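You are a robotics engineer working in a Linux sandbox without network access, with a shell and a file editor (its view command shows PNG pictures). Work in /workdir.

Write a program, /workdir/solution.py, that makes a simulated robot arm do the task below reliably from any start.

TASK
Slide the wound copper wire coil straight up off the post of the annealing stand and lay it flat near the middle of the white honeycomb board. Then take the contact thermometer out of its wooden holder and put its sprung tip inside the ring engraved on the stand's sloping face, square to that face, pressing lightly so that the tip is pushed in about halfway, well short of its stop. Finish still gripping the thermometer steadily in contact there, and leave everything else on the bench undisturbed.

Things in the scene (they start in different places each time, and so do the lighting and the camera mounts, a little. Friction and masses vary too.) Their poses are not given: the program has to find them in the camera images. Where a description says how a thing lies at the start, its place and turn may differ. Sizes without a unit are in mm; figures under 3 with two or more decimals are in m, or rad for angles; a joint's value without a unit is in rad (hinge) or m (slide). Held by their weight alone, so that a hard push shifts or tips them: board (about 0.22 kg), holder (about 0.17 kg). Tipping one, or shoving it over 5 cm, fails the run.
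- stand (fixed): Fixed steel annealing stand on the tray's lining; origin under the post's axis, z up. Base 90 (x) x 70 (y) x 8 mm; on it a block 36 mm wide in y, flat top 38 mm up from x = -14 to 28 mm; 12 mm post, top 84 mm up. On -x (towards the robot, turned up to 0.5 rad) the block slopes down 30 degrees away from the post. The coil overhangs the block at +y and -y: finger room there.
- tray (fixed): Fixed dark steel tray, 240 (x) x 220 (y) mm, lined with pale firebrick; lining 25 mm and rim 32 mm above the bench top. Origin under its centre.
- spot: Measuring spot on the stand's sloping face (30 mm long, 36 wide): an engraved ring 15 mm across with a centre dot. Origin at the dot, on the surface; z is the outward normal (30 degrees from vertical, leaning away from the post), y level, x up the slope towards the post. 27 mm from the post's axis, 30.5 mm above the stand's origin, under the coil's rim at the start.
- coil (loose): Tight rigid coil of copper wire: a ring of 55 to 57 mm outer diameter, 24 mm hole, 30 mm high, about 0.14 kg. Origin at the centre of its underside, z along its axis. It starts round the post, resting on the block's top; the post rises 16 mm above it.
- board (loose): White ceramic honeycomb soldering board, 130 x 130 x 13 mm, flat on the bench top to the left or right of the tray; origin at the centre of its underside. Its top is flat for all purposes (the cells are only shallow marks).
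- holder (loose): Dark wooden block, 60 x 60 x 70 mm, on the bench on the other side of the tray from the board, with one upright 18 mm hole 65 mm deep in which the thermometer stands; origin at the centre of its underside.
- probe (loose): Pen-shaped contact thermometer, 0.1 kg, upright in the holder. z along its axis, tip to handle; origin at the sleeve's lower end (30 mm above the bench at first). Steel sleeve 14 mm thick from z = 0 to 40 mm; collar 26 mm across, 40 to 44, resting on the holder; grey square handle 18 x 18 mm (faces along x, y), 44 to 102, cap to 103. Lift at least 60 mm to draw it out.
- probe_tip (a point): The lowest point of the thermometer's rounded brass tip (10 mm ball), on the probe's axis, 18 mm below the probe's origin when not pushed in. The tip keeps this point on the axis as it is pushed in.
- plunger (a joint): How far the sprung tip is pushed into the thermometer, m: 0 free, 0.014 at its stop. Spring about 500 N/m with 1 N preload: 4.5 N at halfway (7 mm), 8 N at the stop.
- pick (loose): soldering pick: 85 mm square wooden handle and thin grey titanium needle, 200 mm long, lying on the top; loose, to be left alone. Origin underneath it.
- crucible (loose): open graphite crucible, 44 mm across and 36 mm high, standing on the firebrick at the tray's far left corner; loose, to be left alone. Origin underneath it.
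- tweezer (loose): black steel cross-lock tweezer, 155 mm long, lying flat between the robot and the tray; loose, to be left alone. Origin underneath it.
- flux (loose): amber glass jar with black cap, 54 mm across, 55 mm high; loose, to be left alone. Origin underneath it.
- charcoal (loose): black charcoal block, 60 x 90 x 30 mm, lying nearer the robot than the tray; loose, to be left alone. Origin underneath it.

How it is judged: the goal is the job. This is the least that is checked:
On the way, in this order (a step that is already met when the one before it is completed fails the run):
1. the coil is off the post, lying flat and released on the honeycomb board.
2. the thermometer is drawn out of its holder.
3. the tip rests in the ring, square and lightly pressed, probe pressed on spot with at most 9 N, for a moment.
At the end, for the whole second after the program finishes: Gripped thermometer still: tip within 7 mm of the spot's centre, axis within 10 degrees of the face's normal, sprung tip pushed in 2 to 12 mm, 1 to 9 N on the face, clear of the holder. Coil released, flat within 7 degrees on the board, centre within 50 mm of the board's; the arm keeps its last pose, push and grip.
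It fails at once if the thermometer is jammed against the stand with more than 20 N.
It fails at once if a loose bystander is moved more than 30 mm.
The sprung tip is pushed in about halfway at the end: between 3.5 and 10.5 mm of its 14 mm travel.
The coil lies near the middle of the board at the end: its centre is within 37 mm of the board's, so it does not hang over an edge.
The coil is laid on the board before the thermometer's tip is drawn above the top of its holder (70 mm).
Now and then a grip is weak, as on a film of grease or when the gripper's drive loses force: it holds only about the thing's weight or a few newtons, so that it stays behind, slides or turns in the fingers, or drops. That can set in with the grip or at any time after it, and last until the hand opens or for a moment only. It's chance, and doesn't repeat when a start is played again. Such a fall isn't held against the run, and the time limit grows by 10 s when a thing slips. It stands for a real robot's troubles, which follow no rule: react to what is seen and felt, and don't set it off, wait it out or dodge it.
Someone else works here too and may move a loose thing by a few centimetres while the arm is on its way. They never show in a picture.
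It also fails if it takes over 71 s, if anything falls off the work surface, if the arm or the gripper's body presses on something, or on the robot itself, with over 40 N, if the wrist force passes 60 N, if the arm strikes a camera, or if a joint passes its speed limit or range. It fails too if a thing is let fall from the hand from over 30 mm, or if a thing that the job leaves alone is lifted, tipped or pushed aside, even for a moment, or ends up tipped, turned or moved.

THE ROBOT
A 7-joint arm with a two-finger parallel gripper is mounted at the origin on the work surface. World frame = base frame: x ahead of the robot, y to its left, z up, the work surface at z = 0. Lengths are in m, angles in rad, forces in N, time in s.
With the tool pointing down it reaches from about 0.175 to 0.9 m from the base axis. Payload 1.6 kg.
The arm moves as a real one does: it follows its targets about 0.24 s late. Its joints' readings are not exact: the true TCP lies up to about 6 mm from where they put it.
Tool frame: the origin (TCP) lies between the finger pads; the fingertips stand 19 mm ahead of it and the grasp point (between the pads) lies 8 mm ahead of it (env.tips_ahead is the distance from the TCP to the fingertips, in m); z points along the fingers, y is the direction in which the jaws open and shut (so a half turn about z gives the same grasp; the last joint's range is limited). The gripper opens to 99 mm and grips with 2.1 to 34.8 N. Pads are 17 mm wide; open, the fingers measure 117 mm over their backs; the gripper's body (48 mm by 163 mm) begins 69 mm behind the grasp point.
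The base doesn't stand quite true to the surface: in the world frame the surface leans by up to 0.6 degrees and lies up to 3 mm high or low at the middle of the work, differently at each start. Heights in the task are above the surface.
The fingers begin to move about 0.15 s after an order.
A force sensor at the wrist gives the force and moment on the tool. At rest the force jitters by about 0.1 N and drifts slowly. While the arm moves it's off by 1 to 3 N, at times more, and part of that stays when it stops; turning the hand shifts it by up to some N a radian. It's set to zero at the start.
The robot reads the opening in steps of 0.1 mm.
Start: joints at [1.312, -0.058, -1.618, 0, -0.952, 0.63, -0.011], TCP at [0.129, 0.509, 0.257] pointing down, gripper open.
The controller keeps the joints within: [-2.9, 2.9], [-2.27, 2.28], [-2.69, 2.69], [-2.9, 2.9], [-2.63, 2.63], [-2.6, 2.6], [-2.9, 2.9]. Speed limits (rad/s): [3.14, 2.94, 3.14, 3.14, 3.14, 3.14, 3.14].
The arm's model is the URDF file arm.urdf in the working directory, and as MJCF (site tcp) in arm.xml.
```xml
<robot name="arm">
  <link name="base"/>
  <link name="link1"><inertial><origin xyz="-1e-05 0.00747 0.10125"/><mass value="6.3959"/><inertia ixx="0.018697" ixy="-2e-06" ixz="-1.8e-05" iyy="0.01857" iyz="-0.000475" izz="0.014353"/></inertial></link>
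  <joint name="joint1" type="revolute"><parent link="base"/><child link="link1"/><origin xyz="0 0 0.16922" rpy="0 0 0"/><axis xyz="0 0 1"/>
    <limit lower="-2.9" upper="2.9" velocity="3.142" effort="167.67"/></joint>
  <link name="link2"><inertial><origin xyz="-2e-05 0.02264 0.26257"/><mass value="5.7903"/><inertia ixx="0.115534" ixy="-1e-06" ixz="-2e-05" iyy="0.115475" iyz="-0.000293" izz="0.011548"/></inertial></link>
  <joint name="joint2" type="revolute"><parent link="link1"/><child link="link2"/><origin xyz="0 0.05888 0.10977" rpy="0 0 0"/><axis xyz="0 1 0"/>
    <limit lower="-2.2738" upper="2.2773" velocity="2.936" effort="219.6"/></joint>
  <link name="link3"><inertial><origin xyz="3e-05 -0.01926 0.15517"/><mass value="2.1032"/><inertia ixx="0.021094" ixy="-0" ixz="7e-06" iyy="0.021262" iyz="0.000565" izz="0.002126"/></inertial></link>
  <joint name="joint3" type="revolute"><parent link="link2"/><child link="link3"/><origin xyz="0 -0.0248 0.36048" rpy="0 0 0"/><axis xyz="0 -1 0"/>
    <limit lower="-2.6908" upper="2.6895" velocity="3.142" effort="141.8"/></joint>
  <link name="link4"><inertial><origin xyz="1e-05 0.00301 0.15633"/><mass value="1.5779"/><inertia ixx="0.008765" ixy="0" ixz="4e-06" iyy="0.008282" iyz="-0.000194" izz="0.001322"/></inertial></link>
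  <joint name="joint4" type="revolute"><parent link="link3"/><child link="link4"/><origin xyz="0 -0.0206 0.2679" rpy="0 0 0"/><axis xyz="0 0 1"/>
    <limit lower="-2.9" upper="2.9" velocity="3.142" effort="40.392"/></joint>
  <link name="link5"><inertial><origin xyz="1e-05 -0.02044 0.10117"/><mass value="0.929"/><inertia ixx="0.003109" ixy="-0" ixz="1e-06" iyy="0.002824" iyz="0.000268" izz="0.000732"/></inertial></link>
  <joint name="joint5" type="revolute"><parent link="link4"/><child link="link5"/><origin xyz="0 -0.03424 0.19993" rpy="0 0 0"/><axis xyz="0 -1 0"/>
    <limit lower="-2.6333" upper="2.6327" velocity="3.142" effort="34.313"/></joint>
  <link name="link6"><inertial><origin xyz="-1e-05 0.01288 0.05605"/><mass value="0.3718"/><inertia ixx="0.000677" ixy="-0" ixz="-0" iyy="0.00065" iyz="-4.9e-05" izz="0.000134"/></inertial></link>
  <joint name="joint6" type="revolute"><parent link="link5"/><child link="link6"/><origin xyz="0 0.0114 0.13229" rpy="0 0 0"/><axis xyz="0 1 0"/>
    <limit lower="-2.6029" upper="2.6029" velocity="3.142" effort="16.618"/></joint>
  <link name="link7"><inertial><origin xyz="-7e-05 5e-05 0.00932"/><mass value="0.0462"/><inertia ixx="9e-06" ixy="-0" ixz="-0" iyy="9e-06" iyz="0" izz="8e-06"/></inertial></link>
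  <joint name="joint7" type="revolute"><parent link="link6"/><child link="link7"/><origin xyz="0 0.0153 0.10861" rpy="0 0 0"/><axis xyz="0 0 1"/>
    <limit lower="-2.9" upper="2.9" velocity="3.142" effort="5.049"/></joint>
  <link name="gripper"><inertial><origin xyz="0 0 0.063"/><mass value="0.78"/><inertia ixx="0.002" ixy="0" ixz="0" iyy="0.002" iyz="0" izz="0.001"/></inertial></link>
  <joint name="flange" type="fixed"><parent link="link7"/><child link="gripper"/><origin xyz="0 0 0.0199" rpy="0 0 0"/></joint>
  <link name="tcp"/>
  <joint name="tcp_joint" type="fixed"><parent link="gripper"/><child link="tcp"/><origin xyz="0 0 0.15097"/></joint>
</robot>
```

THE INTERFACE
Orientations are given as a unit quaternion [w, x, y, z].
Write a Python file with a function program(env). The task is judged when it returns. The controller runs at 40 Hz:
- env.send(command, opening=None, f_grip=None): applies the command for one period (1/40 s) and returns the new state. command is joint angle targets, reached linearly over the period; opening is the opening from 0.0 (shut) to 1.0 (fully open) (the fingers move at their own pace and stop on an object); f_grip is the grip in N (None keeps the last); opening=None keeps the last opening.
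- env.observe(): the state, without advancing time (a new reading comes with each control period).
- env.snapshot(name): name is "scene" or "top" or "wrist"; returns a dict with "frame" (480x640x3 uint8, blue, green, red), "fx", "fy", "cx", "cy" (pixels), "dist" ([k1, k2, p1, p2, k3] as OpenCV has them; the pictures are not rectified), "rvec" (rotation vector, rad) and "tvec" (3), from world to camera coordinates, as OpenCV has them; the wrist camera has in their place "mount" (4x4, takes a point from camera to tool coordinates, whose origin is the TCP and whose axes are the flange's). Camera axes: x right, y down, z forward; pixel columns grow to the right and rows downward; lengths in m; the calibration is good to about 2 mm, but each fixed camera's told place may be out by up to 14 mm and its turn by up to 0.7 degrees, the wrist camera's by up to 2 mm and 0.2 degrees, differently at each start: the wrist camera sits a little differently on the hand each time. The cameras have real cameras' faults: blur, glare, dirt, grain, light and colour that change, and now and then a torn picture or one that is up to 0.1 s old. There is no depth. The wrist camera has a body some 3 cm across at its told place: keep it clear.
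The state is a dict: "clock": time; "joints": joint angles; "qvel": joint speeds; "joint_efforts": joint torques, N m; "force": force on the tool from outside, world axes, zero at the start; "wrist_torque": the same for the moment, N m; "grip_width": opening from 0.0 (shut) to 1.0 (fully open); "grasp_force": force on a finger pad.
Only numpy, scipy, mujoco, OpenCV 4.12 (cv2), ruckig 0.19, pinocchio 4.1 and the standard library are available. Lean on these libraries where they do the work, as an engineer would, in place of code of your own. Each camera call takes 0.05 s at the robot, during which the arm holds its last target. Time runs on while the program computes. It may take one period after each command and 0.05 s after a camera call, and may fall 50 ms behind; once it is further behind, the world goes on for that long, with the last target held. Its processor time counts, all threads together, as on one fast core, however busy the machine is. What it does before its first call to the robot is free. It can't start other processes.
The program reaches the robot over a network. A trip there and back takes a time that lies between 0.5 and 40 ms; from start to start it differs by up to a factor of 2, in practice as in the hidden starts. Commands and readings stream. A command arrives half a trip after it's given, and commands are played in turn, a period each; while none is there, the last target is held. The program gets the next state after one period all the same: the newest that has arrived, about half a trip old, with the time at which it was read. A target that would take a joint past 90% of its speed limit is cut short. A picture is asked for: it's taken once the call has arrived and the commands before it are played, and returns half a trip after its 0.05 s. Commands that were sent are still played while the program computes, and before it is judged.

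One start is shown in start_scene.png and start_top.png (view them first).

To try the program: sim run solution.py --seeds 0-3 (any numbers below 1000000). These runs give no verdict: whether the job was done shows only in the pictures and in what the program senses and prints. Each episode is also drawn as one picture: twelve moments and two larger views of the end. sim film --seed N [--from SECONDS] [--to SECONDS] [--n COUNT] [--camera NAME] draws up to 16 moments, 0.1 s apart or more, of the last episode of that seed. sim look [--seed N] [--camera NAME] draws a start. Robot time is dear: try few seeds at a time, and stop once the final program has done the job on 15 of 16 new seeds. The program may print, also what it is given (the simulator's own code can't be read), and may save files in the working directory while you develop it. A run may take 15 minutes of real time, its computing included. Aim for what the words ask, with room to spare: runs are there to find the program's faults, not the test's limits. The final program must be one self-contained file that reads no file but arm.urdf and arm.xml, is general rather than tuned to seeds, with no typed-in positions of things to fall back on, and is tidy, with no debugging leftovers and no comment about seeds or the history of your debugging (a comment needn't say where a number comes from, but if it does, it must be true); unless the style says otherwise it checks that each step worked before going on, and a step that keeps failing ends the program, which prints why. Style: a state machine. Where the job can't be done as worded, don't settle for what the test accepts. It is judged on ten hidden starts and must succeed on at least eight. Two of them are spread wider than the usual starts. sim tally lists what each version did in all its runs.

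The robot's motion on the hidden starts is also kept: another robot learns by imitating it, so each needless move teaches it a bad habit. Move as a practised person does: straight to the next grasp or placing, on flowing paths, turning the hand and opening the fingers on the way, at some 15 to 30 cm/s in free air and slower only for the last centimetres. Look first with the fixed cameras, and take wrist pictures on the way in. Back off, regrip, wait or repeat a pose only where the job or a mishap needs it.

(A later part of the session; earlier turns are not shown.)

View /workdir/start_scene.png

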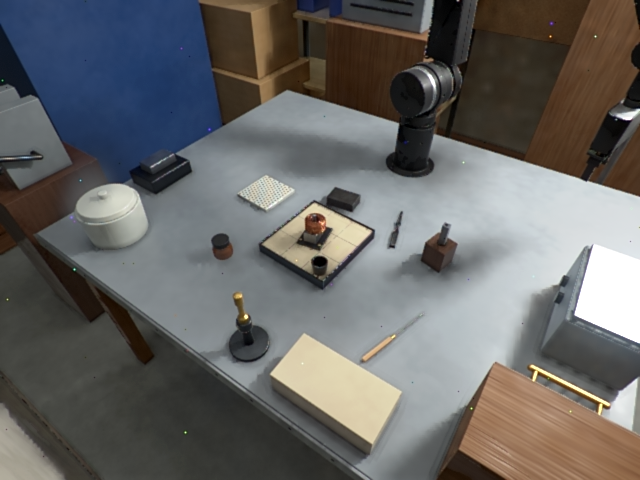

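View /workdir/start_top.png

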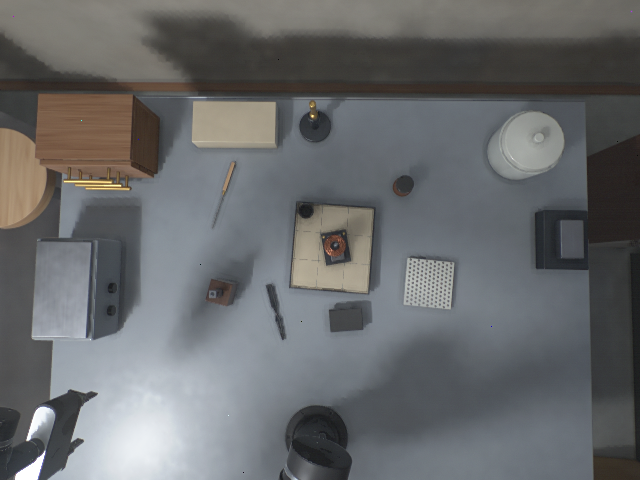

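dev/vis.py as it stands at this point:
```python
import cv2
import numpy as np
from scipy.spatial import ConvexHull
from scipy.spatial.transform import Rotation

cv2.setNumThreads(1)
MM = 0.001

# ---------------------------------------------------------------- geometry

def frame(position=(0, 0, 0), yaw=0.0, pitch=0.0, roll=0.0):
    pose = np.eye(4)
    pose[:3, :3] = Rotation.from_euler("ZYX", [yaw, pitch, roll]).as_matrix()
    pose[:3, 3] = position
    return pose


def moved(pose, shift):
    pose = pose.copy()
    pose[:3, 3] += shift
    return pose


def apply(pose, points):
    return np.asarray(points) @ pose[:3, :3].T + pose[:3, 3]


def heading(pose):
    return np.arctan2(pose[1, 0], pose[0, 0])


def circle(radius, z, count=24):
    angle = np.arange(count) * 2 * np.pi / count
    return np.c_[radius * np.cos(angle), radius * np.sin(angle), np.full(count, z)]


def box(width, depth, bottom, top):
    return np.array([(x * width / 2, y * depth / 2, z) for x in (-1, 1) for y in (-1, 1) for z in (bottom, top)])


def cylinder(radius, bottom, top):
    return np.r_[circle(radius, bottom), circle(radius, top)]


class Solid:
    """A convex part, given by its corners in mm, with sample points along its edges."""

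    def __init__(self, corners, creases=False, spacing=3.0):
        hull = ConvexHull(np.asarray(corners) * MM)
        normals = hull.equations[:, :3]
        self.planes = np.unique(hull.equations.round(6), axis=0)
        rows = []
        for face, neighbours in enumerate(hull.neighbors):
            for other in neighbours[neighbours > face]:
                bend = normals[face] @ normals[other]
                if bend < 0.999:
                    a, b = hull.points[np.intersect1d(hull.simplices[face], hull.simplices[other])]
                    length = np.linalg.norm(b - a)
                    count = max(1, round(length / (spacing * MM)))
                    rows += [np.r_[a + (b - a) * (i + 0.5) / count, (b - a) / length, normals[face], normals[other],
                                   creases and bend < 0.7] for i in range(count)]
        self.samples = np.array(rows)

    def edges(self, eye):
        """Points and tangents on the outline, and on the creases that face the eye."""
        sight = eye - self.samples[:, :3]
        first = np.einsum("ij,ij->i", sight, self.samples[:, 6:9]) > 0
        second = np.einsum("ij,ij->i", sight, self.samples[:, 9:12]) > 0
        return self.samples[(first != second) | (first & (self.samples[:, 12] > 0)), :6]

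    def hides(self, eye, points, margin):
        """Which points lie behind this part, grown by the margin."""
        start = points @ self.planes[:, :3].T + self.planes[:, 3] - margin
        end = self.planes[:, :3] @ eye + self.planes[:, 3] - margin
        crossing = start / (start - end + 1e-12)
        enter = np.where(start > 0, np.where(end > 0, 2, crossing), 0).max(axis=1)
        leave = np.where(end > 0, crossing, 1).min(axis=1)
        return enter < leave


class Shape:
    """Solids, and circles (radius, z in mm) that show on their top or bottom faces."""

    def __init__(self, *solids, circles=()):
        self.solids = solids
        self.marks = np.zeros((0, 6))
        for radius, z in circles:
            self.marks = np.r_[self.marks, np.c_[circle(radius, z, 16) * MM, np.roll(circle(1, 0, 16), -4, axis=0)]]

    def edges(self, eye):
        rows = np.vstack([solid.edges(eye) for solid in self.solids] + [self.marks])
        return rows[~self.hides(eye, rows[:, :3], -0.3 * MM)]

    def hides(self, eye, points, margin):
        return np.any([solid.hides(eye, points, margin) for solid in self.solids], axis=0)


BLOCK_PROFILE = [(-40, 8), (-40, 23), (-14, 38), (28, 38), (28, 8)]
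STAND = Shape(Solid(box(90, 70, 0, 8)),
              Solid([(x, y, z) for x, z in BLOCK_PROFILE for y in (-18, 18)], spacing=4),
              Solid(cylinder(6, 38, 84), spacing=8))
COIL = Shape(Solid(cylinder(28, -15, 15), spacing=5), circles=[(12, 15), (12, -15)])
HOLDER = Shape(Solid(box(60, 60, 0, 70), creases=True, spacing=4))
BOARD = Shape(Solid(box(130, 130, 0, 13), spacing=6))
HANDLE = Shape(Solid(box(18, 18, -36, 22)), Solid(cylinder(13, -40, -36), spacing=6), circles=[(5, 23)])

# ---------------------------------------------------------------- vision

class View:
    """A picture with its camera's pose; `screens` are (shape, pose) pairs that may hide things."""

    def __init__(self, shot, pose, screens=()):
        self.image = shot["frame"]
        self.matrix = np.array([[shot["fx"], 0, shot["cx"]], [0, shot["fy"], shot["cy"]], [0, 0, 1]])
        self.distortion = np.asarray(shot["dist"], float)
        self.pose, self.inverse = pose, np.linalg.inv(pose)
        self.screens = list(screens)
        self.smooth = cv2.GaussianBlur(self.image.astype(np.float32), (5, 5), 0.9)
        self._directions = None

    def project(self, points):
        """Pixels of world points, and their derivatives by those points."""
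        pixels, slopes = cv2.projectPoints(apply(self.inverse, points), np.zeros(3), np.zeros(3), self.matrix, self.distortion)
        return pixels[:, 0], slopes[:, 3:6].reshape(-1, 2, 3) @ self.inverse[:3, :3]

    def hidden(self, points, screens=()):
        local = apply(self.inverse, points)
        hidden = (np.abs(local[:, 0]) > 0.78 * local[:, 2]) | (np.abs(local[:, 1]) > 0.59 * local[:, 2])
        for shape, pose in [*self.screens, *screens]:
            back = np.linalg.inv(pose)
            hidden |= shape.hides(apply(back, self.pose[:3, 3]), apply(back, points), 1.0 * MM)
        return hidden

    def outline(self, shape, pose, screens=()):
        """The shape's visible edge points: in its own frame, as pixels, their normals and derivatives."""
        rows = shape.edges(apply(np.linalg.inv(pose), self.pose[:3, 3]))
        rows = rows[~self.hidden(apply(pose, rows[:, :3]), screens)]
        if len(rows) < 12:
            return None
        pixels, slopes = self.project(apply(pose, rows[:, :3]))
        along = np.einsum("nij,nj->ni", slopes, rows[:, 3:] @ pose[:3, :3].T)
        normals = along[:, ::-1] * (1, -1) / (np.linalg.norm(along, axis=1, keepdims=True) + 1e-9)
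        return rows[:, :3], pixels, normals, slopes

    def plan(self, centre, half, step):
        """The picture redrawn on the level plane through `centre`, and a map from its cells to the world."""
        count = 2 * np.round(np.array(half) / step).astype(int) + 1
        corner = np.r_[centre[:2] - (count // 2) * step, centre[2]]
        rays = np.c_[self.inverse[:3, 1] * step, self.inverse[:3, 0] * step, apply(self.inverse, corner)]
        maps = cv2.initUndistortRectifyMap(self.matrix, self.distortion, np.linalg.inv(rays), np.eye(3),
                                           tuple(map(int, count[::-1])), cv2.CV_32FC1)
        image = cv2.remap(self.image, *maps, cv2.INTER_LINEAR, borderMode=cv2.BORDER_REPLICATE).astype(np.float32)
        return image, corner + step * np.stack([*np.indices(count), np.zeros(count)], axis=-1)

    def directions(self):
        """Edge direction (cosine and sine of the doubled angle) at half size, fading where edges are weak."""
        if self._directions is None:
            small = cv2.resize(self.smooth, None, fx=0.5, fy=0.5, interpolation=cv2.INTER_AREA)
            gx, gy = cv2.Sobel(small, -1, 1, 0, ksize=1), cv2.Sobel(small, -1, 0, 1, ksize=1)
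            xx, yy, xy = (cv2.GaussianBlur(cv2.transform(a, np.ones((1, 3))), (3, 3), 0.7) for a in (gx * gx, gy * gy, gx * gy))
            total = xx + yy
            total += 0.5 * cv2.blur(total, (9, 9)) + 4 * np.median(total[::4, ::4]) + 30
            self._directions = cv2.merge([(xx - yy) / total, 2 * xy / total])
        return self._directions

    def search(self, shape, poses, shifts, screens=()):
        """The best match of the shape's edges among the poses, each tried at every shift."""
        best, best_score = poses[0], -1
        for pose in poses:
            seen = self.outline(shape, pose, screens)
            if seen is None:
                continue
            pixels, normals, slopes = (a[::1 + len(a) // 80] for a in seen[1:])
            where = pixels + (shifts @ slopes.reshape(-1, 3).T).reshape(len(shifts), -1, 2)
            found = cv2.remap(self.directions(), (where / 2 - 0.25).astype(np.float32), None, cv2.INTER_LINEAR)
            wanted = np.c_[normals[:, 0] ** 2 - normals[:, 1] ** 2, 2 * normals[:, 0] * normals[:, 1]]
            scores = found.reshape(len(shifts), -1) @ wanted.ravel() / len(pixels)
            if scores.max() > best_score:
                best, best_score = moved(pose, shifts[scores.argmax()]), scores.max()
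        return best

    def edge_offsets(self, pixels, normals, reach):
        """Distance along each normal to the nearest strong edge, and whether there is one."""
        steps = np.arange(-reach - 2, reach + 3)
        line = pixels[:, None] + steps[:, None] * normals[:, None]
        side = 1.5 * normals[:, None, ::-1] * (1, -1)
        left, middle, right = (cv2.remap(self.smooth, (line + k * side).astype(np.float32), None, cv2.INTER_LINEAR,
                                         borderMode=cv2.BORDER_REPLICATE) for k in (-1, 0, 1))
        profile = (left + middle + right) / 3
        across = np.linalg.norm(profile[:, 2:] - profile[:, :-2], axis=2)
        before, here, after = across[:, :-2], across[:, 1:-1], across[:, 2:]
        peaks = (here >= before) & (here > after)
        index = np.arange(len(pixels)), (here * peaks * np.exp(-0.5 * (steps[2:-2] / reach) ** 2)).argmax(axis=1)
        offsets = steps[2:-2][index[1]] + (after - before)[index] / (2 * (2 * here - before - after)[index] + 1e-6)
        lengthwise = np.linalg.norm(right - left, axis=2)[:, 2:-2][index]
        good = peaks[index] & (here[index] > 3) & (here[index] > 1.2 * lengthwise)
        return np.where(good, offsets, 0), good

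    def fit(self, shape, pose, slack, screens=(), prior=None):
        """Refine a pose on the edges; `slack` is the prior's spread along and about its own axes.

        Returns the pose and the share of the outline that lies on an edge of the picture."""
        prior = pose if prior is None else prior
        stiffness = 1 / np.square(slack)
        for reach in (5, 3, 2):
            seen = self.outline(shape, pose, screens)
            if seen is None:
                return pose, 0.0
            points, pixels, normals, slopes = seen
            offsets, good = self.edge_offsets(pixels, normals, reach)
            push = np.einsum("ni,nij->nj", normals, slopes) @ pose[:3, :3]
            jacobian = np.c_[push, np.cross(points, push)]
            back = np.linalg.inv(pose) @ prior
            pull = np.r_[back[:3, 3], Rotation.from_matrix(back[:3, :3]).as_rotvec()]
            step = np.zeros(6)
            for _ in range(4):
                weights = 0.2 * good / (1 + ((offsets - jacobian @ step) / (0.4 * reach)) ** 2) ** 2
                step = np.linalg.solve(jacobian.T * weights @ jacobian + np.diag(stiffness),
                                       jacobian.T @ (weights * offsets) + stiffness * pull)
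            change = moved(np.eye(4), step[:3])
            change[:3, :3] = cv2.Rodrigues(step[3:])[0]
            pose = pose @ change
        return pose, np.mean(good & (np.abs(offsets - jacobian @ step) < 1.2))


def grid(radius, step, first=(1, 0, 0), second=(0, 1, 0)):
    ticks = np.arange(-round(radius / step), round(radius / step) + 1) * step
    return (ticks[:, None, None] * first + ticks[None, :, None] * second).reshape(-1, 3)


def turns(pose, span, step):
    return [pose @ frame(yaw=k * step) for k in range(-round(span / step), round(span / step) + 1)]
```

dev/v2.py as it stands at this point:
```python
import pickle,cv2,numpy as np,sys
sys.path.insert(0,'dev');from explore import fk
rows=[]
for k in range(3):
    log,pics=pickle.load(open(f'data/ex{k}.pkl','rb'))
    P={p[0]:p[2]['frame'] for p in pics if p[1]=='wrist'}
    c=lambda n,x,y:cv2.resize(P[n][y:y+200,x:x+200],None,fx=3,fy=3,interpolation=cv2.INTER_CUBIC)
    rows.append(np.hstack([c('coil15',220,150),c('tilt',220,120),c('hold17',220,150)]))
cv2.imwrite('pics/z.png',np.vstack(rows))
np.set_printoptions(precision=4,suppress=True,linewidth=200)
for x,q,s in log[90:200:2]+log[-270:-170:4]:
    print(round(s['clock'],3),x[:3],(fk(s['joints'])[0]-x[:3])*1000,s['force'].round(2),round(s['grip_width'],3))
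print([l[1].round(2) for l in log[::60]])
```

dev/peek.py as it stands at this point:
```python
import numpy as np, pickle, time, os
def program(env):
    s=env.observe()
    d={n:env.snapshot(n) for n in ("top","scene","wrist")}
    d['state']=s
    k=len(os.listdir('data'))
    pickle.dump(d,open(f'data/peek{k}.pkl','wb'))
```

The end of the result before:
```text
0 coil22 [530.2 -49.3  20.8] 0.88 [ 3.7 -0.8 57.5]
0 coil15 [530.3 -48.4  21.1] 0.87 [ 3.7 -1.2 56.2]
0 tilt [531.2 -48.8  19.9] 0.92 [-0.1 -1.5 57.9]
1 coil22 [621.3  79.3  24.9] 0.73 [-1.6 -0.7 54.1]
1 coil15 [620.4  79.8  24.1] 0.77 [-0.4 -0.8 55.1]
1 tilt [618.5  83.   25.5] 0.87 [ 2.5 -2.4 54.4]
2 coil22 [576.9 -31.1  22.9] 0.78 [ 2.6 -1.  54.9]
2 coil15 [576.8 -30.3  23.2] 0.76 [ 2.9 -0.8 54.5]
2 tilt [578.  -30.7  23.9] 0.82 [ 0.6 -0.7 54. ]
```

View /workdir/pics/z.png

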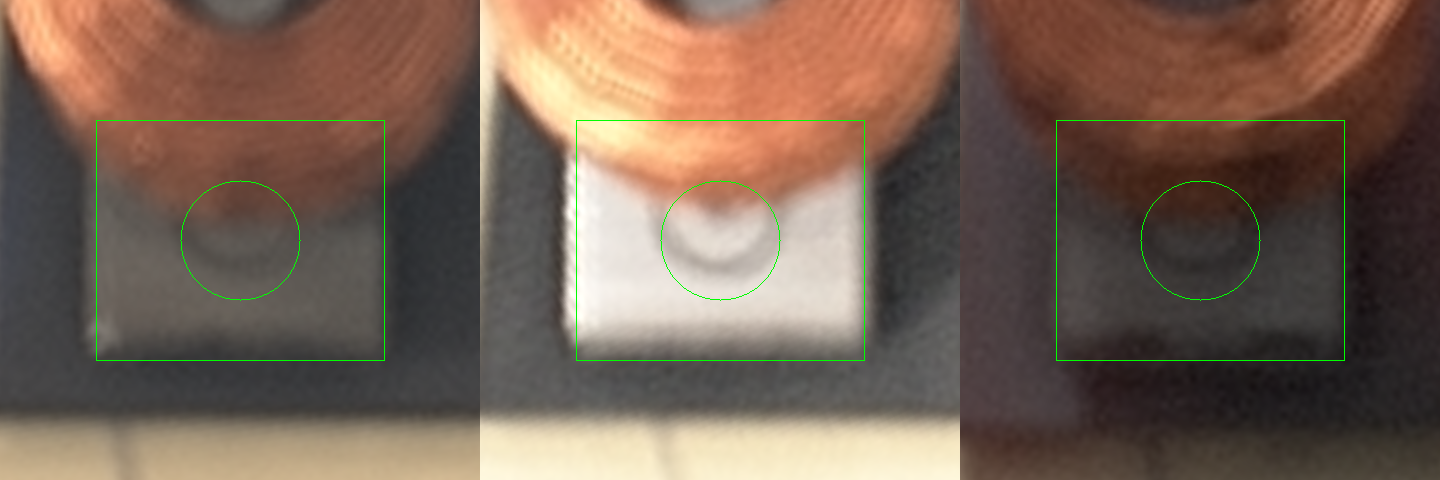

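```bash
cd /workdir; python - <<'E'
v=open('dev/vis.py').read()
geo=v[v.index('# ---------------------------------------------------------------- geometry'):v.index('BLOCK_PROFILE =')]
view=v[v.index('# ---------------------------------------------------------------- vision'):]
head='''"""Move the copper coil from its post to the honeycomb board, then press the thermometer on the stand's spot.

Poses are 4x4 matrices. The hand's frame has its origin at the grasp point, z towards the wrist, y along the
jaws' travel and x towards the wrist camera, so a hand that points straight down has no pitch or roll.
"""
from collections import Counter

import cv2
import mujoco
import numpy as np
import ruckig
from scipy.spatial import ConvexHull
from scipy.spatial.transform import Rotation

cv2.setNumThreads(1)

MM = 0.001
PERIOD = 0.025
TRAVEL, APPROACH, CREEP = 0.27, 0.14, 0.015  # m/s
FULL_OPENING = 0.099
GRIP = 30.0  # N
UP = np.array([0.0, 0.0, 1.0])


class Failure(Exception):
    """A step did not work; `then` names the state that tries to put it right."""

    def __init__(self, reason, then=None):
        super().__init__(reason)
        self.then = then


'''
shapes='''# The coil's frame is at its centre, the probe's at the place on the handle where it is gripped.
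BLOCK_PROFILE = [(-40, 8), (-40, 23), (-14, 38), (28, 38), (28, 8)]
STAND = Shape(Solid(box(90, 70, 0, 8) - (3, 0, 0)),
              Solid([(x, y, z) for x, z in BLOCK_PROFILE for y in (-18, 18)], spacing=5))
POST = Shape(Solid(cylinder(6, 38, 84), spacing=50))
COIL = Shape(Solid(cylinder(28, -15, 15), spacing=5), circles=[(12, 15), (12, -15)])
HOLDER = Shape(Solid(box(60, 60, 0, 70), creases=True, spacing=4))
BOARD = Shape(Solid(box(130, 130, 0, 13), spacing=6))
HANDLE = Shape(Solid(box(18, 18, -36, 22)), Solid(cylinder(13, -40, -36), spacing=6), circles=[(4.5, 23)])
PROBE = Shape(*HANDLE.solids, Solid(cylinder(7, -80, -40)),
              Solid(np.r_[cylinder(5, -93, -80), circle(3.8, -96.2), [(0, 0, -98)]]), circles=[(4.5, 23)])
FINGER = Shape(Solid(np.r_[box(18, 9, -11, 0) + (0, 4, 0), box(24, 24, 50, 55) + (0, 12, 0)], spacing=50))
PALM = Shape(Solid(box(48, 170, 55, 110), spacing=50))

LINING_HEIGHT = 25 * MM
BOARD_HEIGHT = 13 * MM
HOLDER_HEIGHT = 70 * MM
COIL_HALF_HEIGHT = 15 * MM
COIL_WIDTH = 56 * MM
HANDLE_WIDTH = 18 * MM
COIL_ON_STAND = frame((0, 0, 53 * MM))
PROBE_IN_HOLDER = frame((0, 0, 110 * MM))
SPOT_ON_STAND = frame((-27 * MM, 0, 30.5 * MM), pitch=-np.pi / 6)
TIP = np.array([0, 0, -98 * MM])
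SPRING, PRELOAD, HALFWAY = 500.0, 1.0, 7 * MM

# How far a first guess may be off, along and about the thing's own axes.
STANDING = np.array([0.01, 0.01, 0.004, 0.002, 0.002, 0.2])
GRIPPED = np.array([0.003, 0.002, 0.004, 0.006, 0.05, 0.02])


'''
rest='''

def redness(image):
    image = cv2.GaussianBlur(image, (0, 0), 1.0)
    return (image[..., 2] - image[..., 1]) / (image.mean(axis=2) + 25)


def yellowness(image):
    return np.clip((image[..., 2] - image[..., 0]) / (image.mean(axis=2) + 25), -0.2, 0.4)


def dottiness(image, step):
    """How densely small dark dots cover each place."""
    grey = cv2.GaussianBlur(np.log(image.mean(axis=2) + 20), (0, 0), 2 * MM / step)
    xx, yy, xy = (cv2.Sobel(grey, -1, dx, dy, ksize=3) for dx, dy in ((2, 0), (0, 2), (1, 1)))
    dots = np.maximum((xx + yy) / 2 - np.hypot((xx - yy) / 2, xy), 0)
    dots = cv2.GaussianBlur(dots, (0, 0), 5 * MM / step)
    return np.minimum(dots, np.percentile(dots, 98))


def cells(half, step):
    ticks = np.arange(-round(half / step), round(half / step) + 1) * step
    return np.meshgrid(ticks, ticks, indexing="ij")


def square(side, yaw, half, step):
    x, y = cells(half, step)
    reach = np.maximum(np.abs(x * np.cos(yaw) + y * np.sin(yaw)), np.abs(y * np.cos(yaw) - x * np.sin(yaw)))
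    return np.clip((side / 2 - reach) / step + 0.5, 0, 1)


def best_match(feature, places, template, allowed=None):
    """Where the template fits the feature map best, and the correlation there."""
    template = np.float32(template)
    likeness = cv2.matchTemplate(feature, template, cv2.TM_CCOEFF_NORMED)
    merit = np.maximum(likeness, 0) ** 2 * cv2.matchTemplate(feature, template, cv2.TM_CCOEFF)
    margin = len(template) // 2
    places = places[margin:-margin, margin:-margin]
    if allowed is not None:
        merit *= allowed(places[..., 0], places[..., 1])
    index = np.unravel_index(merit.argmax(), merit.shape)
    return places[index], likeness[index]


def spot_tray(view, centre, radius):
    image, places = view.plan(np.r_[centre[:2], LINING_HEIGHT], np.add(radius, 0.16), 6 * MM)
    return best_match(yellowness(image), places, square(0.225, 0, 0.16, 6 * MM))


def spot_coil(view, centre, radius, allowed=None):
    """Colour match of an upright coil whose centre is as high as `centre`."""
    step = 2 * MM
    image, places = view.plan(centre + COIL_HALF_HEIGHT * UP, np.add(radius, 0.042), step)
    distance = np.hypot(*cells(0.042, step))
    place, likeness = best_match(redness(image), places, (distance > 0.012) & (distance < 0.029), allowed)
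    return place - COIL_HALF_HEIGHT * UP, likeness


def spot_holder(view, centre, radius, allowed=None):
    step = 2.5 * MM
    image, places = view.plan(centre + HOLDER_HEIGHT * UP, np.add(radius, 0.055), step)
    distance = np.hypot(*cells(0.055, step))
    place, likeness = best_match(redness(image), places, (distance < 0.034) * np.where(distance < 0.014, 0.4, 1), allowed)
    return place - HOLDER_HEIGHT * UP, likeness


def spot_board(view, centre, radius, allowed=None):
    step = 2 * MM
    image, places = view.plan(centre + BOARD_HEIGHT * UP, np.add(radius, 0.096), step)
    dots = cv2.resize(dottiness(image, step)[1:, 1:], None, fx=0.5, fy=0.5, interpolation=cv2.INTER_AREA)
    places = places[1::2, 1::2]
    if view.screens:
        dots[view.hidden(places.reshape(-1, 3)).reshape(dots.shape)] = 0.4 * dots.max()
    place, likeness = max((best_match(dots, places, square(0.125, yaw, 0.096, 2 * step), allowed)
                           for yaw in (-0.6, -0.3, 0, 0.3, 0.6)), key=lambda match: match[1])
    return place - BOARD_HEIGHT * UP, likeness


# ---------------------------------------------------------------- motion

TOOL_TO_HAND = frame((0, 0, 8 * MM), pitch=np.pi)


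def coordinates(pose):
    return np.r_[pose[:3, 3], Rotation.from_matrix(pose[:3, :3]).as_euler("ZYX")]


def extent(difference):
    """Size of a difference of coordinates in m, with a radian counted as 20 cm."""
    return max(np.linalg.norm(difference[:3]), 0.2 * np.linalg.norm(difference[3:]))


class Stroke:
    """A straight, jerk-limited move. Strokes that overlap in time add up to a rounded path."""

    def __init__(self, change, speed):
        self.change, self.length, self.time = change, extent(change), 0.0
        limits = ruckig.InputParameter(1)
        limits.target_position = [self.length]
        limits.max_velocity, limits.max_acceleration, limits.max_jerk = [speed], [0.8], [5.0]
        self.profile = ruckig.Trajectory(1)
        ruckig.Ruckig(1).calculate(limits, self.profile)

    def left(self):
        return self.change * (1 - self.profile.at_time(min(self.time, self.profile.duration))[0][0] / self.length)


class Arm:
    """Streams Cartesian strokes to the joints and keeps track of what the hand feels."""

    def __init__(self, env):
        self.env = env
        self.model = mujoco.MjModel.from_xml_path("arm.xml")
        self.data = mujoco.MjData(self.model)
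        self.strokes, self.history = [], []
        self.opening = 1.0
        self.watch = None
        self.record(env.observe())
        self.joints = self.state["joints"].copy()
        self.posture = self.joints.copy()
        self.goal = coordinates(self.hand)

    def forward(self, joints):
        self.data.qpos[:] = joints
        mujoco.mj_kinematics(self.model, self.data)
        pose = np.eye(4)
        pose[:3, :3], pose[:3, 3] = self.data.site_xmat[0].reshape(3, 3), self.data.site_xpos[0]
        return pose @ TOOL_TO_HAND

    def solve(self, pose):
        """Joints for a hand pose near the last ones, with the wrist drawn gently to its starting posture."""
        joints, jacobian = self.joints.copy(), np.zeros((6, 7))
        drift = 0.02 * (self.posture - joints) * (0, 0, 0, 1, 1, 1, 0) * bool(self.strokes)
        for _ in range(3):
            now = self.forward(joints)
            mujoco.mj_comPos(self.model, self.data)
            mujoco.mj_jac(self.model, self.data, jacobian[:3], jacobian[3:], now[:3, 3].copy(), self.model.site_bodyid[0])
            error = np.r_[pose[:3, 3] - now[:3, 3], Rotation.from_matrix(pose[:3, :3] @ now[:3, :3].T).as_rotvec()]
            joints += drift + jacobian.T @ np.linalg.solve(jacobian @ jacobian.T + 1e-6 * np.eye(6), error - jacobian @ drift)
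            drift = np.zeros(7)
        return np.clip(joints, *(0.97 * self.model.jnt_range.T))

    def record(self, state):
        self.state = state
        self.hand = self.forward(state["joints"])
        self.width = state["grip_width"] * FULL_OPENING
        self.history = self.history[-40:] + [state]

    def force(self, count=3):
        return np.mean([state["force"] for state in self.history[-count:]], axis=0)

    def target(self):
        return self.goal - sum((stroke.left() for stroke in self.strokes), np.zeros(6))

    def tick(self):
        for stroke in self.strokes:
            stroke.time += PERIOD
        target = self.target()
        self.joints = self.solve(frame(target[:3], *target[3:]))
        self.strokes = [stroke for stroke in self.strokes if stroke.time < stroke.profile.duration]
        self.record(self.env.send(self.joints, self.opening, GRIP))
        if self.watch:
            self.watch()

    def head_for(self, pose, speed):
        """Add a stroke to the pose; strokes under way carry on beneath it."""
        goal = coordinates(pose)
        if extent(goal - self.goal) > 1e-5:
            self.strokes.append(Stroke(goal - self.goal, speed))
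            self.goal = goal

    def goal_pose(self):
        return frame(self.goal[:3], *self.goal[3:])

    def halt(self):
        """Drop the strokes and stay where the hand is."""
        self.strokes, self.goal = [], coordinates(self.hand)

    def run(self, done, timeout=8.0):
        """Keep moving until `done()`; False if the time ran out first."""
        for _ in range(round(timeout / PERIOD)):
            if done():
                return True
            self.tick()
        return False

    def wait(self, seconds):
        self.run(lambda: False, seconds)

    def flow(self, distance=0.0):
        """Run until the commanded pose is within `distance` of the goal."""
        self.run(lambda: extent(self.goal - self.target()) <= distance)

    def arrive(self, distance):
        """Run until the hand itself is within `distance` of the goal, or has had time to settle."""
        def there():
            return extent(self.goal - coordinates(self.hand)) <= distance
        self.run(lambda: there() or not self.strokes)
        self.run(there, 0.8)

    def close(self):
        """Shut the fingers and return the width at which they stop."""
        self.opening = 0.0
        self.wait(0.25)
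        self.run(lambda: abs(self.history[-4]["grip_width"] - self.state["grip_width"]) < 0.003, 1.5)
        return self.width

    def fixed_view(self, name):
        shot = self.env.snapshot(name)
        self.record(self.env.observe())
        to_camera = moved(np.eye(4), np.ravel(shot["tvec"]))
        to_camera[:3, :3] = cv2.Rodrigues(np.asarray(shot["rvec"], float))[0]
        return View(shot, np.linalg.inv(to_camera))

    def wrist_view(self):
        """A wrist picture, and the hand's pose at the moment it was taken."""
        shot = self.env.snapshot("wrist")
        self.record(self.env.observe())
        clocks = [state["clock"] for state in self.history]
        joints = np.array([state["joints"] for state in self.history])
        hand = self.forward([np.interp(clocks[-1] - 0.05, clocks, joint) for joint in joints.T])
        fingers = [(FINGER, hand @ frame(yaw=yaw) @ frame((0, self.width / 2, 0))) for yaw in (0, np.pi)]
        return View(shot, hand @ np.linalg.inv(TOOL_TO_HAND) @ shot["mount"], [(PALM, hand), *fingers]), hand


# ---------------------------------------------------------------- the job

def backed(pose, distance):
    """The pose drawn back along its own z axis."""
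    return pose @ frame(distance * UP)


def gap(a, b):
    return np.linalg.norm((a - b)[:2, 3])


def level(pose):
    return frame(pose[:3, 3], heading(pose))


class Job:
    """The state machine: each state is a method that returns the name of the next one."""

    ATTEMPTS = 4

    def __init__(self, env):
        self.arm = Arm(env)
        self.stand = self.coil = self.board = self.holder = self.probe = None
        self.held = np.eye(4)  # pose of the gripped thing in the hand's frame

    def run(self):
        state, failures = "survey", Counter()
        while state != "done":
            try:
                state = getattr(self, state)()
            except Failure as failure:
                self.arm.watch = None
                failures[state] += 1
                print(f"{self.arm.state['clock']:.1f} s, {state}: {failure}")
                if failure.then is None or failures[state] >= self.ATTEMPTS:
                    print(f"Giving up in {state}.")
                    self.arm.flow()
                    return
                state = failure.then
        print("Done.")

    # -------- steps shared by the states

    def home_in(self, aim, locate, far, near, agreement):
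        """Fly to `far` from the aim and come down to `near`, while wrist pictures correct the aim.

        `locate` returns a new aim, or None. It is done when two pictures in a row agree."""
        arm = self.arm
        arm.head_for(backed(aim, far), TRAVEL)
        arm.arrive(0.04)
        last = None
        for _ in range(7):
            found = locate(*arm.wrist_view())
            if found is None:
                arm.wait(0.15)
                continue
            if last is not None and gap(found, last) < agreement:
                return found
            last = found
            arm.head_for(backed(found, near), APPROACH)
            arm.flow(0.003)
        return None

    def grip(self, width, name, retry):
        found = self.arm.close()
        if abs(found - width) > 5 * MM:
            raise Failure(f"the fingers closed to {found / MM:.0f} mm instead of on the {name}", retry)

        def still_held():
            if self.arm.width < found - 6 * MM:
                raise Failure(f"the {name} slipped out of the fingers", retry)
        self.arm.watch = still_held

    # -------- what the wrist camera finds

    def see_coil_on_stand(self, view, hand):
        place, _ = spot_coil(view, self.coil[:3, 3], (0.05, 0.05))
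        coil = view.search(COIL, [frame(place)], grid(0.006, 0.0015))
        coil, match = view.fit(COIL, coil, STANDING)
        if match < 0.35:
            return None
        guess = frame(coil[:3, 3]) @ np.linalg.inv(COIL_ON_STAND)
        stand = view.search(STAND, turns(guess, 0.7, 0.1), grid(0.006, 0.002), [(COIL, coil)])
        stand, match = view.fit(STAND, stand, STANDING, [(COIL, coil)])
        if match < 0.35:
            return None
        # The overhead camera's error is much the same all over the bench.
        shift = (stand - self.stand)[:3, 3]
        self.board, self.holder = moved(self.board, shift), moved(self.holder, shift)
        self.stand, self.coil = stand, frame(coil[:3, 3], heading(stand))
        return self.coil

    def see_board(self, view, hand):
        """The hand's pose that lays the held coil on the board's middle."""
        poses = [hand @ self.held @ frame(pitch=pitch) for pitch in np.linspace(-0.6, 0.6, 9)]
        coil, match = view.fit(COIL, hand @ self.held, GRIPPED)
        view.screens.append((COIL, coil))
        place, likeness = spot_board(view, self.board[:3, 3], (0.07, 0.07))
        if likeness < 0.5:
            return None
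        self.board = frame(place)
        return frame(place + (BOARD_HEIGHT + COIL_HALF_HEIGHT) * UP, self.arm.goal[3]) @ np.linalg.inv(self.held)

    def see_probe_in_holder(self, view, hand):
        place, _ = spot_holder(view, self.holder[:3, 3], (0.07, 0.07))
        holder = view.search(HOLDER, turns(frame(place), 0.78, 0.13), grid(0.016, 0.002))
        holder, match = view.fit(HOLDER, holder, STANDING, [(HANDLE, holder @ PROBE_IN_HOLDER)])
        if match < 0.45:
            return None
        probe, match = view.fit(HANDLE, holder @ PROBE_IN_HOLDER, (0.002, 0.002, 0.0005, 0.002, 0.002, 0.03))
        self.holder, self.probe = holder, level(probe)
        return self.probe

    def see_spot(self, view, hand):
        """The hand's pose at which the held probe's tip just touches the spot."""
        probe, match = view.fit(PROBE, hand @ self.held, GRIPPED)
        self.held = np.linalg.inv(hand) @ probe
        screens = [(PROBE, probe), (POST, self.stand)]
        stand = view.search(STAND, [self.stand], grid(0.02, 0.0015), screens)
        stand, match = view.fit(STAND, stand, STANDING, screens)
        if match < 0.35:
            return None
        self.stand = stand
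        return self.touching()

    def touching(self):
        return level(self.stand) @ SPOT_ON_STAND @ frame(-TIP) @ np.linalg.inv(self.held)

    # -------- states

    def survey(self):
        view = self.arm.fixed_view("top")
        tray, a = spot_tray(view, np.array([0.55, 0, 0]), (0.2, 0.2))
        coil, b = spot_coil(view, apply(COIL_ON_STAND, tray), (0.08, 0.08))
        middle = np.array([0.47, tray[1], 0])
        board, c = spot_board(view, middle, (0.22, 0.48), lambda x, y: np.abs(y - tray[1]) > 0.15)
        side = np.sign(tray[1] - board[1])
        holder, d = spot_holder(view, middle + (0, 0.31 * side, 0), (0.22, 0.18))
        stand = view.search(STAND, turns(frame(coil) @ np.linalg.inv(COIL_ON_STAND), 0.6, 0.1), grid(0.006, 0.002), [(COIL, frame(coil))])
        self.stand, self.coil, self.board = stand, frame(coil, heading(stand)), frame(board)
        self.holder = view.search(HOLDER, turns(frame(holder), 0.78, 0.13), grid(0.016, 0.002))
        print("survey", a, b, c, d)
        return "grasp_coil"

    def grasp_coil(self):
        arm = self.arm
        arm.opening = 1.0
        aim = self.home_in(self.coil, self.see_coil_on_stand, 0.11, 0.045, 4 * MM)
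        if aim is None:
            raise Failure("the wrist camera does not find the coil")
        arm.head_for(aim, APPROACH)
        arm.arrive(3 * MM)
        self.grip(COIL_WIDTH, "coil", None)
        self.held = np.eye(4)
        return "lift_coil"

    def lift_coil(self):
        arm = self.arm
        arm.head_for(moved(arm.goal_pose(), 0.08 * UP), APPROACH)
        arm.flow(0.02)
        return "lay_coil"

    def lay_coil(self):
        arm = self.arm
        aim = frame(self.board[:3, 3] + (BOARD_HEIGHT + COIL_HALF_HEIGHT) * UP, arm.goal[3])
        aim = self.home_in(aim, self.see_board, 0.09, 0.04, 10 * MM)
        if aim is None:
            raise Failure("the wrist camera does not find the board")
        arm.head_for(backed(aim, 10 * MM), APPROACH)
        arm.flow(0.002)
        arm.head_for(backed(aim, -15 * MM), CREEP)
        arm.run(lambda: arm.hand[2, 3] < aim[2, 3] + 10 * MM)
        rest = arm.force(5)[2]
        if not arm.run(lambda: arm.force(2)[2] - rest > 2.5, 2.5):
            raise Failure("the coil does not touch the board")
        print("coil contact", (arm.hand - aim)[:3, 3] / MM)
        arm.halt()
        arm.watch = None
        arm.opening = 0.85
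        arm.run(lambda: arm.width > COIL_WIDTH + 8 * MM, 1.0)
        arm.head_for(moved(arm.goal_pose(), 0.13 * UP), TRAVEL)
        arm.flow(0.07)
        arm.wrist_view()
        return "grasp_probe"

    def grasp_probe(self):
        arm = self.arm
        arm.head_for(backed(level(self.holder @ PROBE_IN_HOLDER), 0.11), TRAVEL)
        arm.wait(0.5)
        arm.opening = 0.65
        aim = self.home_in(level(self.holder @ PROBE_IN_HOLDER), self.see_probe_in_holder, 0.11, 0.05, 4 * MM)
        if aim is None:
            raise Failure("the wrist camera does not find the holder")
        arm.head_for(aim, APPROACH)
        arm.arrive(3 * MM)
        self.grip(HANDLE_WIDTH, "thermometer", None)
        self.held = np.eye(4)
        return "draw_probe"

    def draw_probe(self):
        arm = self.arm
        arm.head_for(moved(arm.goal_pose(), 0.11 * UP), APPROACH)
        arm.flow(0.03)
        return "press"

    def press(self):
        arm = self.arm
        aim = self.home_in(self.touching(), self.see_spot, 0.075, 0.02, 3 * MM)
        if aim is None:
            raise Failure("the wrist camera does not find the stand")
        normal = (self.stand @ SPOT_ON_STAND)[:3, 2]
        arm.head_for(moved(aim, 10 * MM * normal), APPROACH)
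        arm.flow(0.002)
        arm.head_for(moved(aim, -18 * MM * normal), CREEP)

        def depth():
            return (aim - arm.hand)[:3, 3] @ normal
        arm.run(lambda: depth() > -7 * MM)
        rest = arm.force(8) @ normal
        if not arm.run(lambda: arm.force(2) @ normal - rest > 2.0, 2.5):
            raise Failure("the tip does not touch the stand")
        touch = depth() - (2.0 - PRELOAD) / SPRING
        print("touch", touch / MM)
        arm.halt()
        arm.goal = coordinates(moved(aim, -(touch + HALFWAY) * normal))
        arm.wait(1.0)
        print("force", arm.force(10) @ normal - rest)
        print((self.see_spot(*arm.wrist_view()) - aim)[:3, 3] / MM)
        return "done"


def program(env):
    Job(env).run()
'''
open('solution.py','w').write(head+geo+shapes+view+rest)
E
cat > dev/rec.py <<'E'
import pickle, time, numpy as np, types, traceback, hashlib
S=types.ModuleType('S');exec(compile(open('solution.py').read(),'solution.py','exec'),S.__dict__)
np.set_printoptions(precision=2,suppress=True)
LOG=[];VIEWS=[];MARK=[]
class Env:
    def __init__(s,e):s.e=e;s.tips_ahead=e.tips_ahead
    def observe(s):return s.e.observe()
    def snapshot(s,n):s.shot=s.e.snapshot(n);return s.shot
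    def send(s,q,o=None,f=None):
        st=s.e.send(q,o,f);LOG.append((q.copy(),o,st));return st
names={id(v):k for k,v in S.__dict__.items() if isinstance(v,S.Shape)}
vi,vf=S.View.__init__,S.View.fit
def init(self,shot,pose,screens=()):
    vi(self,shot,pose,screens);self.rec=dict(shot=shot,pose=pose,screens=[(names[id(a)],b) for a,b in screens],t=LOG[-1][2]['clock'] if LOG else 0,fits=[],state=MARK[-1][0] if MARK else '');VIEWS.append(self.rec)
def fit(self,shape,pose,slack,screens=(),**k):
    r=vf(self,shape,pose,slack,screens,**k);self.rec['fits'].append((names[id(shape)],pose,r[0],r[1],[(names[id(a)],b) for a,b in list(screens)+self.screens[len(self.rec['screens']):]]));return r
S.View.__init__=init;S.View.fit=fit
def record(env,hook=None):
    e=Env(env)
    if hook:hook(e)
    job=S.Job(e);e.job=job
    for n in dir(S.Job):
        f=getattr(S.Job,n)
        if isinstance(f,types.FunctionType) and f.__code__.co_argcount==1 and n.split('_')[0] in('survey','grasp','lift','lay','draw','press','find','reseat','hold','check','aim','pick','back'):
            def w(f=f,n=n):
                MARK.append((n,job.arm.state['clock']));return f(job)
            setattr(job,n,w)
    try:job.run()
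    except Exception:traceback.print_exc();print(traceback.format_exc())
    finally:
        tag=hashlib.md5(np.asarray(VIEWS[0]['shot']['tvec']).tobytes()).hexdigest()[:4]
        print('tag',tag,' '.join(f'{n}@{t:.1f}' for n,t in MARK))
        pickle.dump((LOG,VIEWS,MARK),open(f'data/r_{tag}.pkl','wb'))
def program(env):record(env)
E
cat > dev/show.py <<'E'
import sys,pickle;sys.path.insert(0,'.')
import solution as S,numpy as np,cv2
np.set_printoptions(precision=1,suppress=True,linewidth=200)
def tile(r,z=2,w=480):
    v=S.View(r['shot'],r['pose'],[(getattr(S,a),b) for a,b in r['screens']])
    im=cv2.resize(v.image,None,fx=z,fy=z,interpolation=cv2.INTER_CUBIC);c=np.array([320,260])
    for i,(n,p0,p,q,sc) in enumerate(r['fits']):
        o=v.outline(getattr(S,n),p,[(getattr(S,a),b) for a,b in sc])
        if o is None:continue
        for u in o[1]:cv2.circle(im,tuple(((u+.5)*z-.5).round().astype(int)),1,[(0,255,0),(255,0,255),(255,255,0)][i%3],-1)
        c=o[1].mean(0)
    c=np.clip(c*z,w//2,(640*z-w//2,480*z-w//2)).astype(int)
    im=im[c[1]-w//2:c[1]+w//2,c[0]-w//2:c[0]+w//2].copy()
    if not r['fits']:im=cv2.resize(v.image,(w,w))
    cv2.putText(im,f"{r['t']:.1f} "+' '.join(f'{f[0]} {f[3]:.2f}' for f in r['fits']),(3,15),0,.5,(0,0,255),1)
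    return im
def sheet(ims,n=4,out='pics/z.png'):
    ims=ims+[ims[0]*0]*(-len(ims)%n);cv2.imwrite(out,np.vstack([np.hstack(ims[i:i+n]) for i in range(0,len(ims),n)]))
if __name__=='__main__':
    ims=[]
    for t in sys.argv[1:]:
        L,V,M=pickle.load(open(f'data/r_{t}.pkl','rb'))
        for r in V[1:]:
            ims.append(tile(r));print(t,round(r['t'],2),*[f"{f[0]} {f[2][:3,3]*1000} {np.degrees(S.coordinates(f[2])[3:])} {f[3]:.2f} |" for f in r['fits']])
    sheet(ims)
E
cat > dev/t3.py <<'E'
import sys,pickle,time;sys.path.insert(0,'.');sys.path.insert(0,'dev')
import solution as S,numpy as np,cv2
from show import sheet
ims=[]
for k in range(16):
    d=pickle.load(open(f'data/peek{k}.pkl','rb'))
    class E:
        observe=lambda s:d['state']
        snapshot=lambda s,n:d[sys.argv[1] if len(sys.argv)>1 else n]
    j=S.Job(E());t=time.process_time();j.survey();print(round(time.process_time()-t,3))
    v=j.arm.fixed_view('top');im=cv2.resize(v.image,None,fx=1.5,fy=1.5)
    for sh,p in((S.STAND,j.stand),(S.COIL,j.coil),(S.BOARD,j.board),(S.HOLDER,j.holder)):
        for u in v.outline(sh,p)[1]:cv2.circle(im,tuple((u*1.5+.25).round().astype(int)),0,(0,255,0),-1)
    ims.append(im[220:520,220:760])
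sheet(ims)
E
python dev/t3.py
```

View /workdir/pics/z.png

```text
survey 0.86806387 0.902282 0.9261088 0.75357383
0.094
survey 0.8966923 0.8662186 0.943378 0.7843208
0.087
survey 0.8140943 0.88618433 0.9546437 0.8260414
0.082
survey 0.8850843 0.84712523 0.9662449 0.8029241
0.085
survey 0.84601635 0.91358054 0.926998 0.8495705
0.079
survey 0.88830316 0.8887051 0.9599956 0.84095025
0.08
survey 0.80243295 0.90114903 0.93127245 0.8290761
0.079
survey 0.8705096 0.9127623 0.95745397 0.7779105
0.074
survey 0.88413954 0.9052454 0.9634196 0.744181
0.079
survey 0.6691802 0.8597338 0.8071908 0.6855811
0.08
survey 0.8458836 0.90095264 0.9032036 0.864335
0.08
survey 0.8147867 0.92031336 0.9620023 0.8133034
0.09
survey 0.70816475 0.9122513 0.9208954 0.5926104
0.082
survey 0.8607334 0.92013925 0.9166203 0.8523645
0.079
survey 0.80522954 0.92754304 0.93190587 0.7925518
0.075
survey 0.86147374 0.92643595 0.9381671 0.779968
0.081
```

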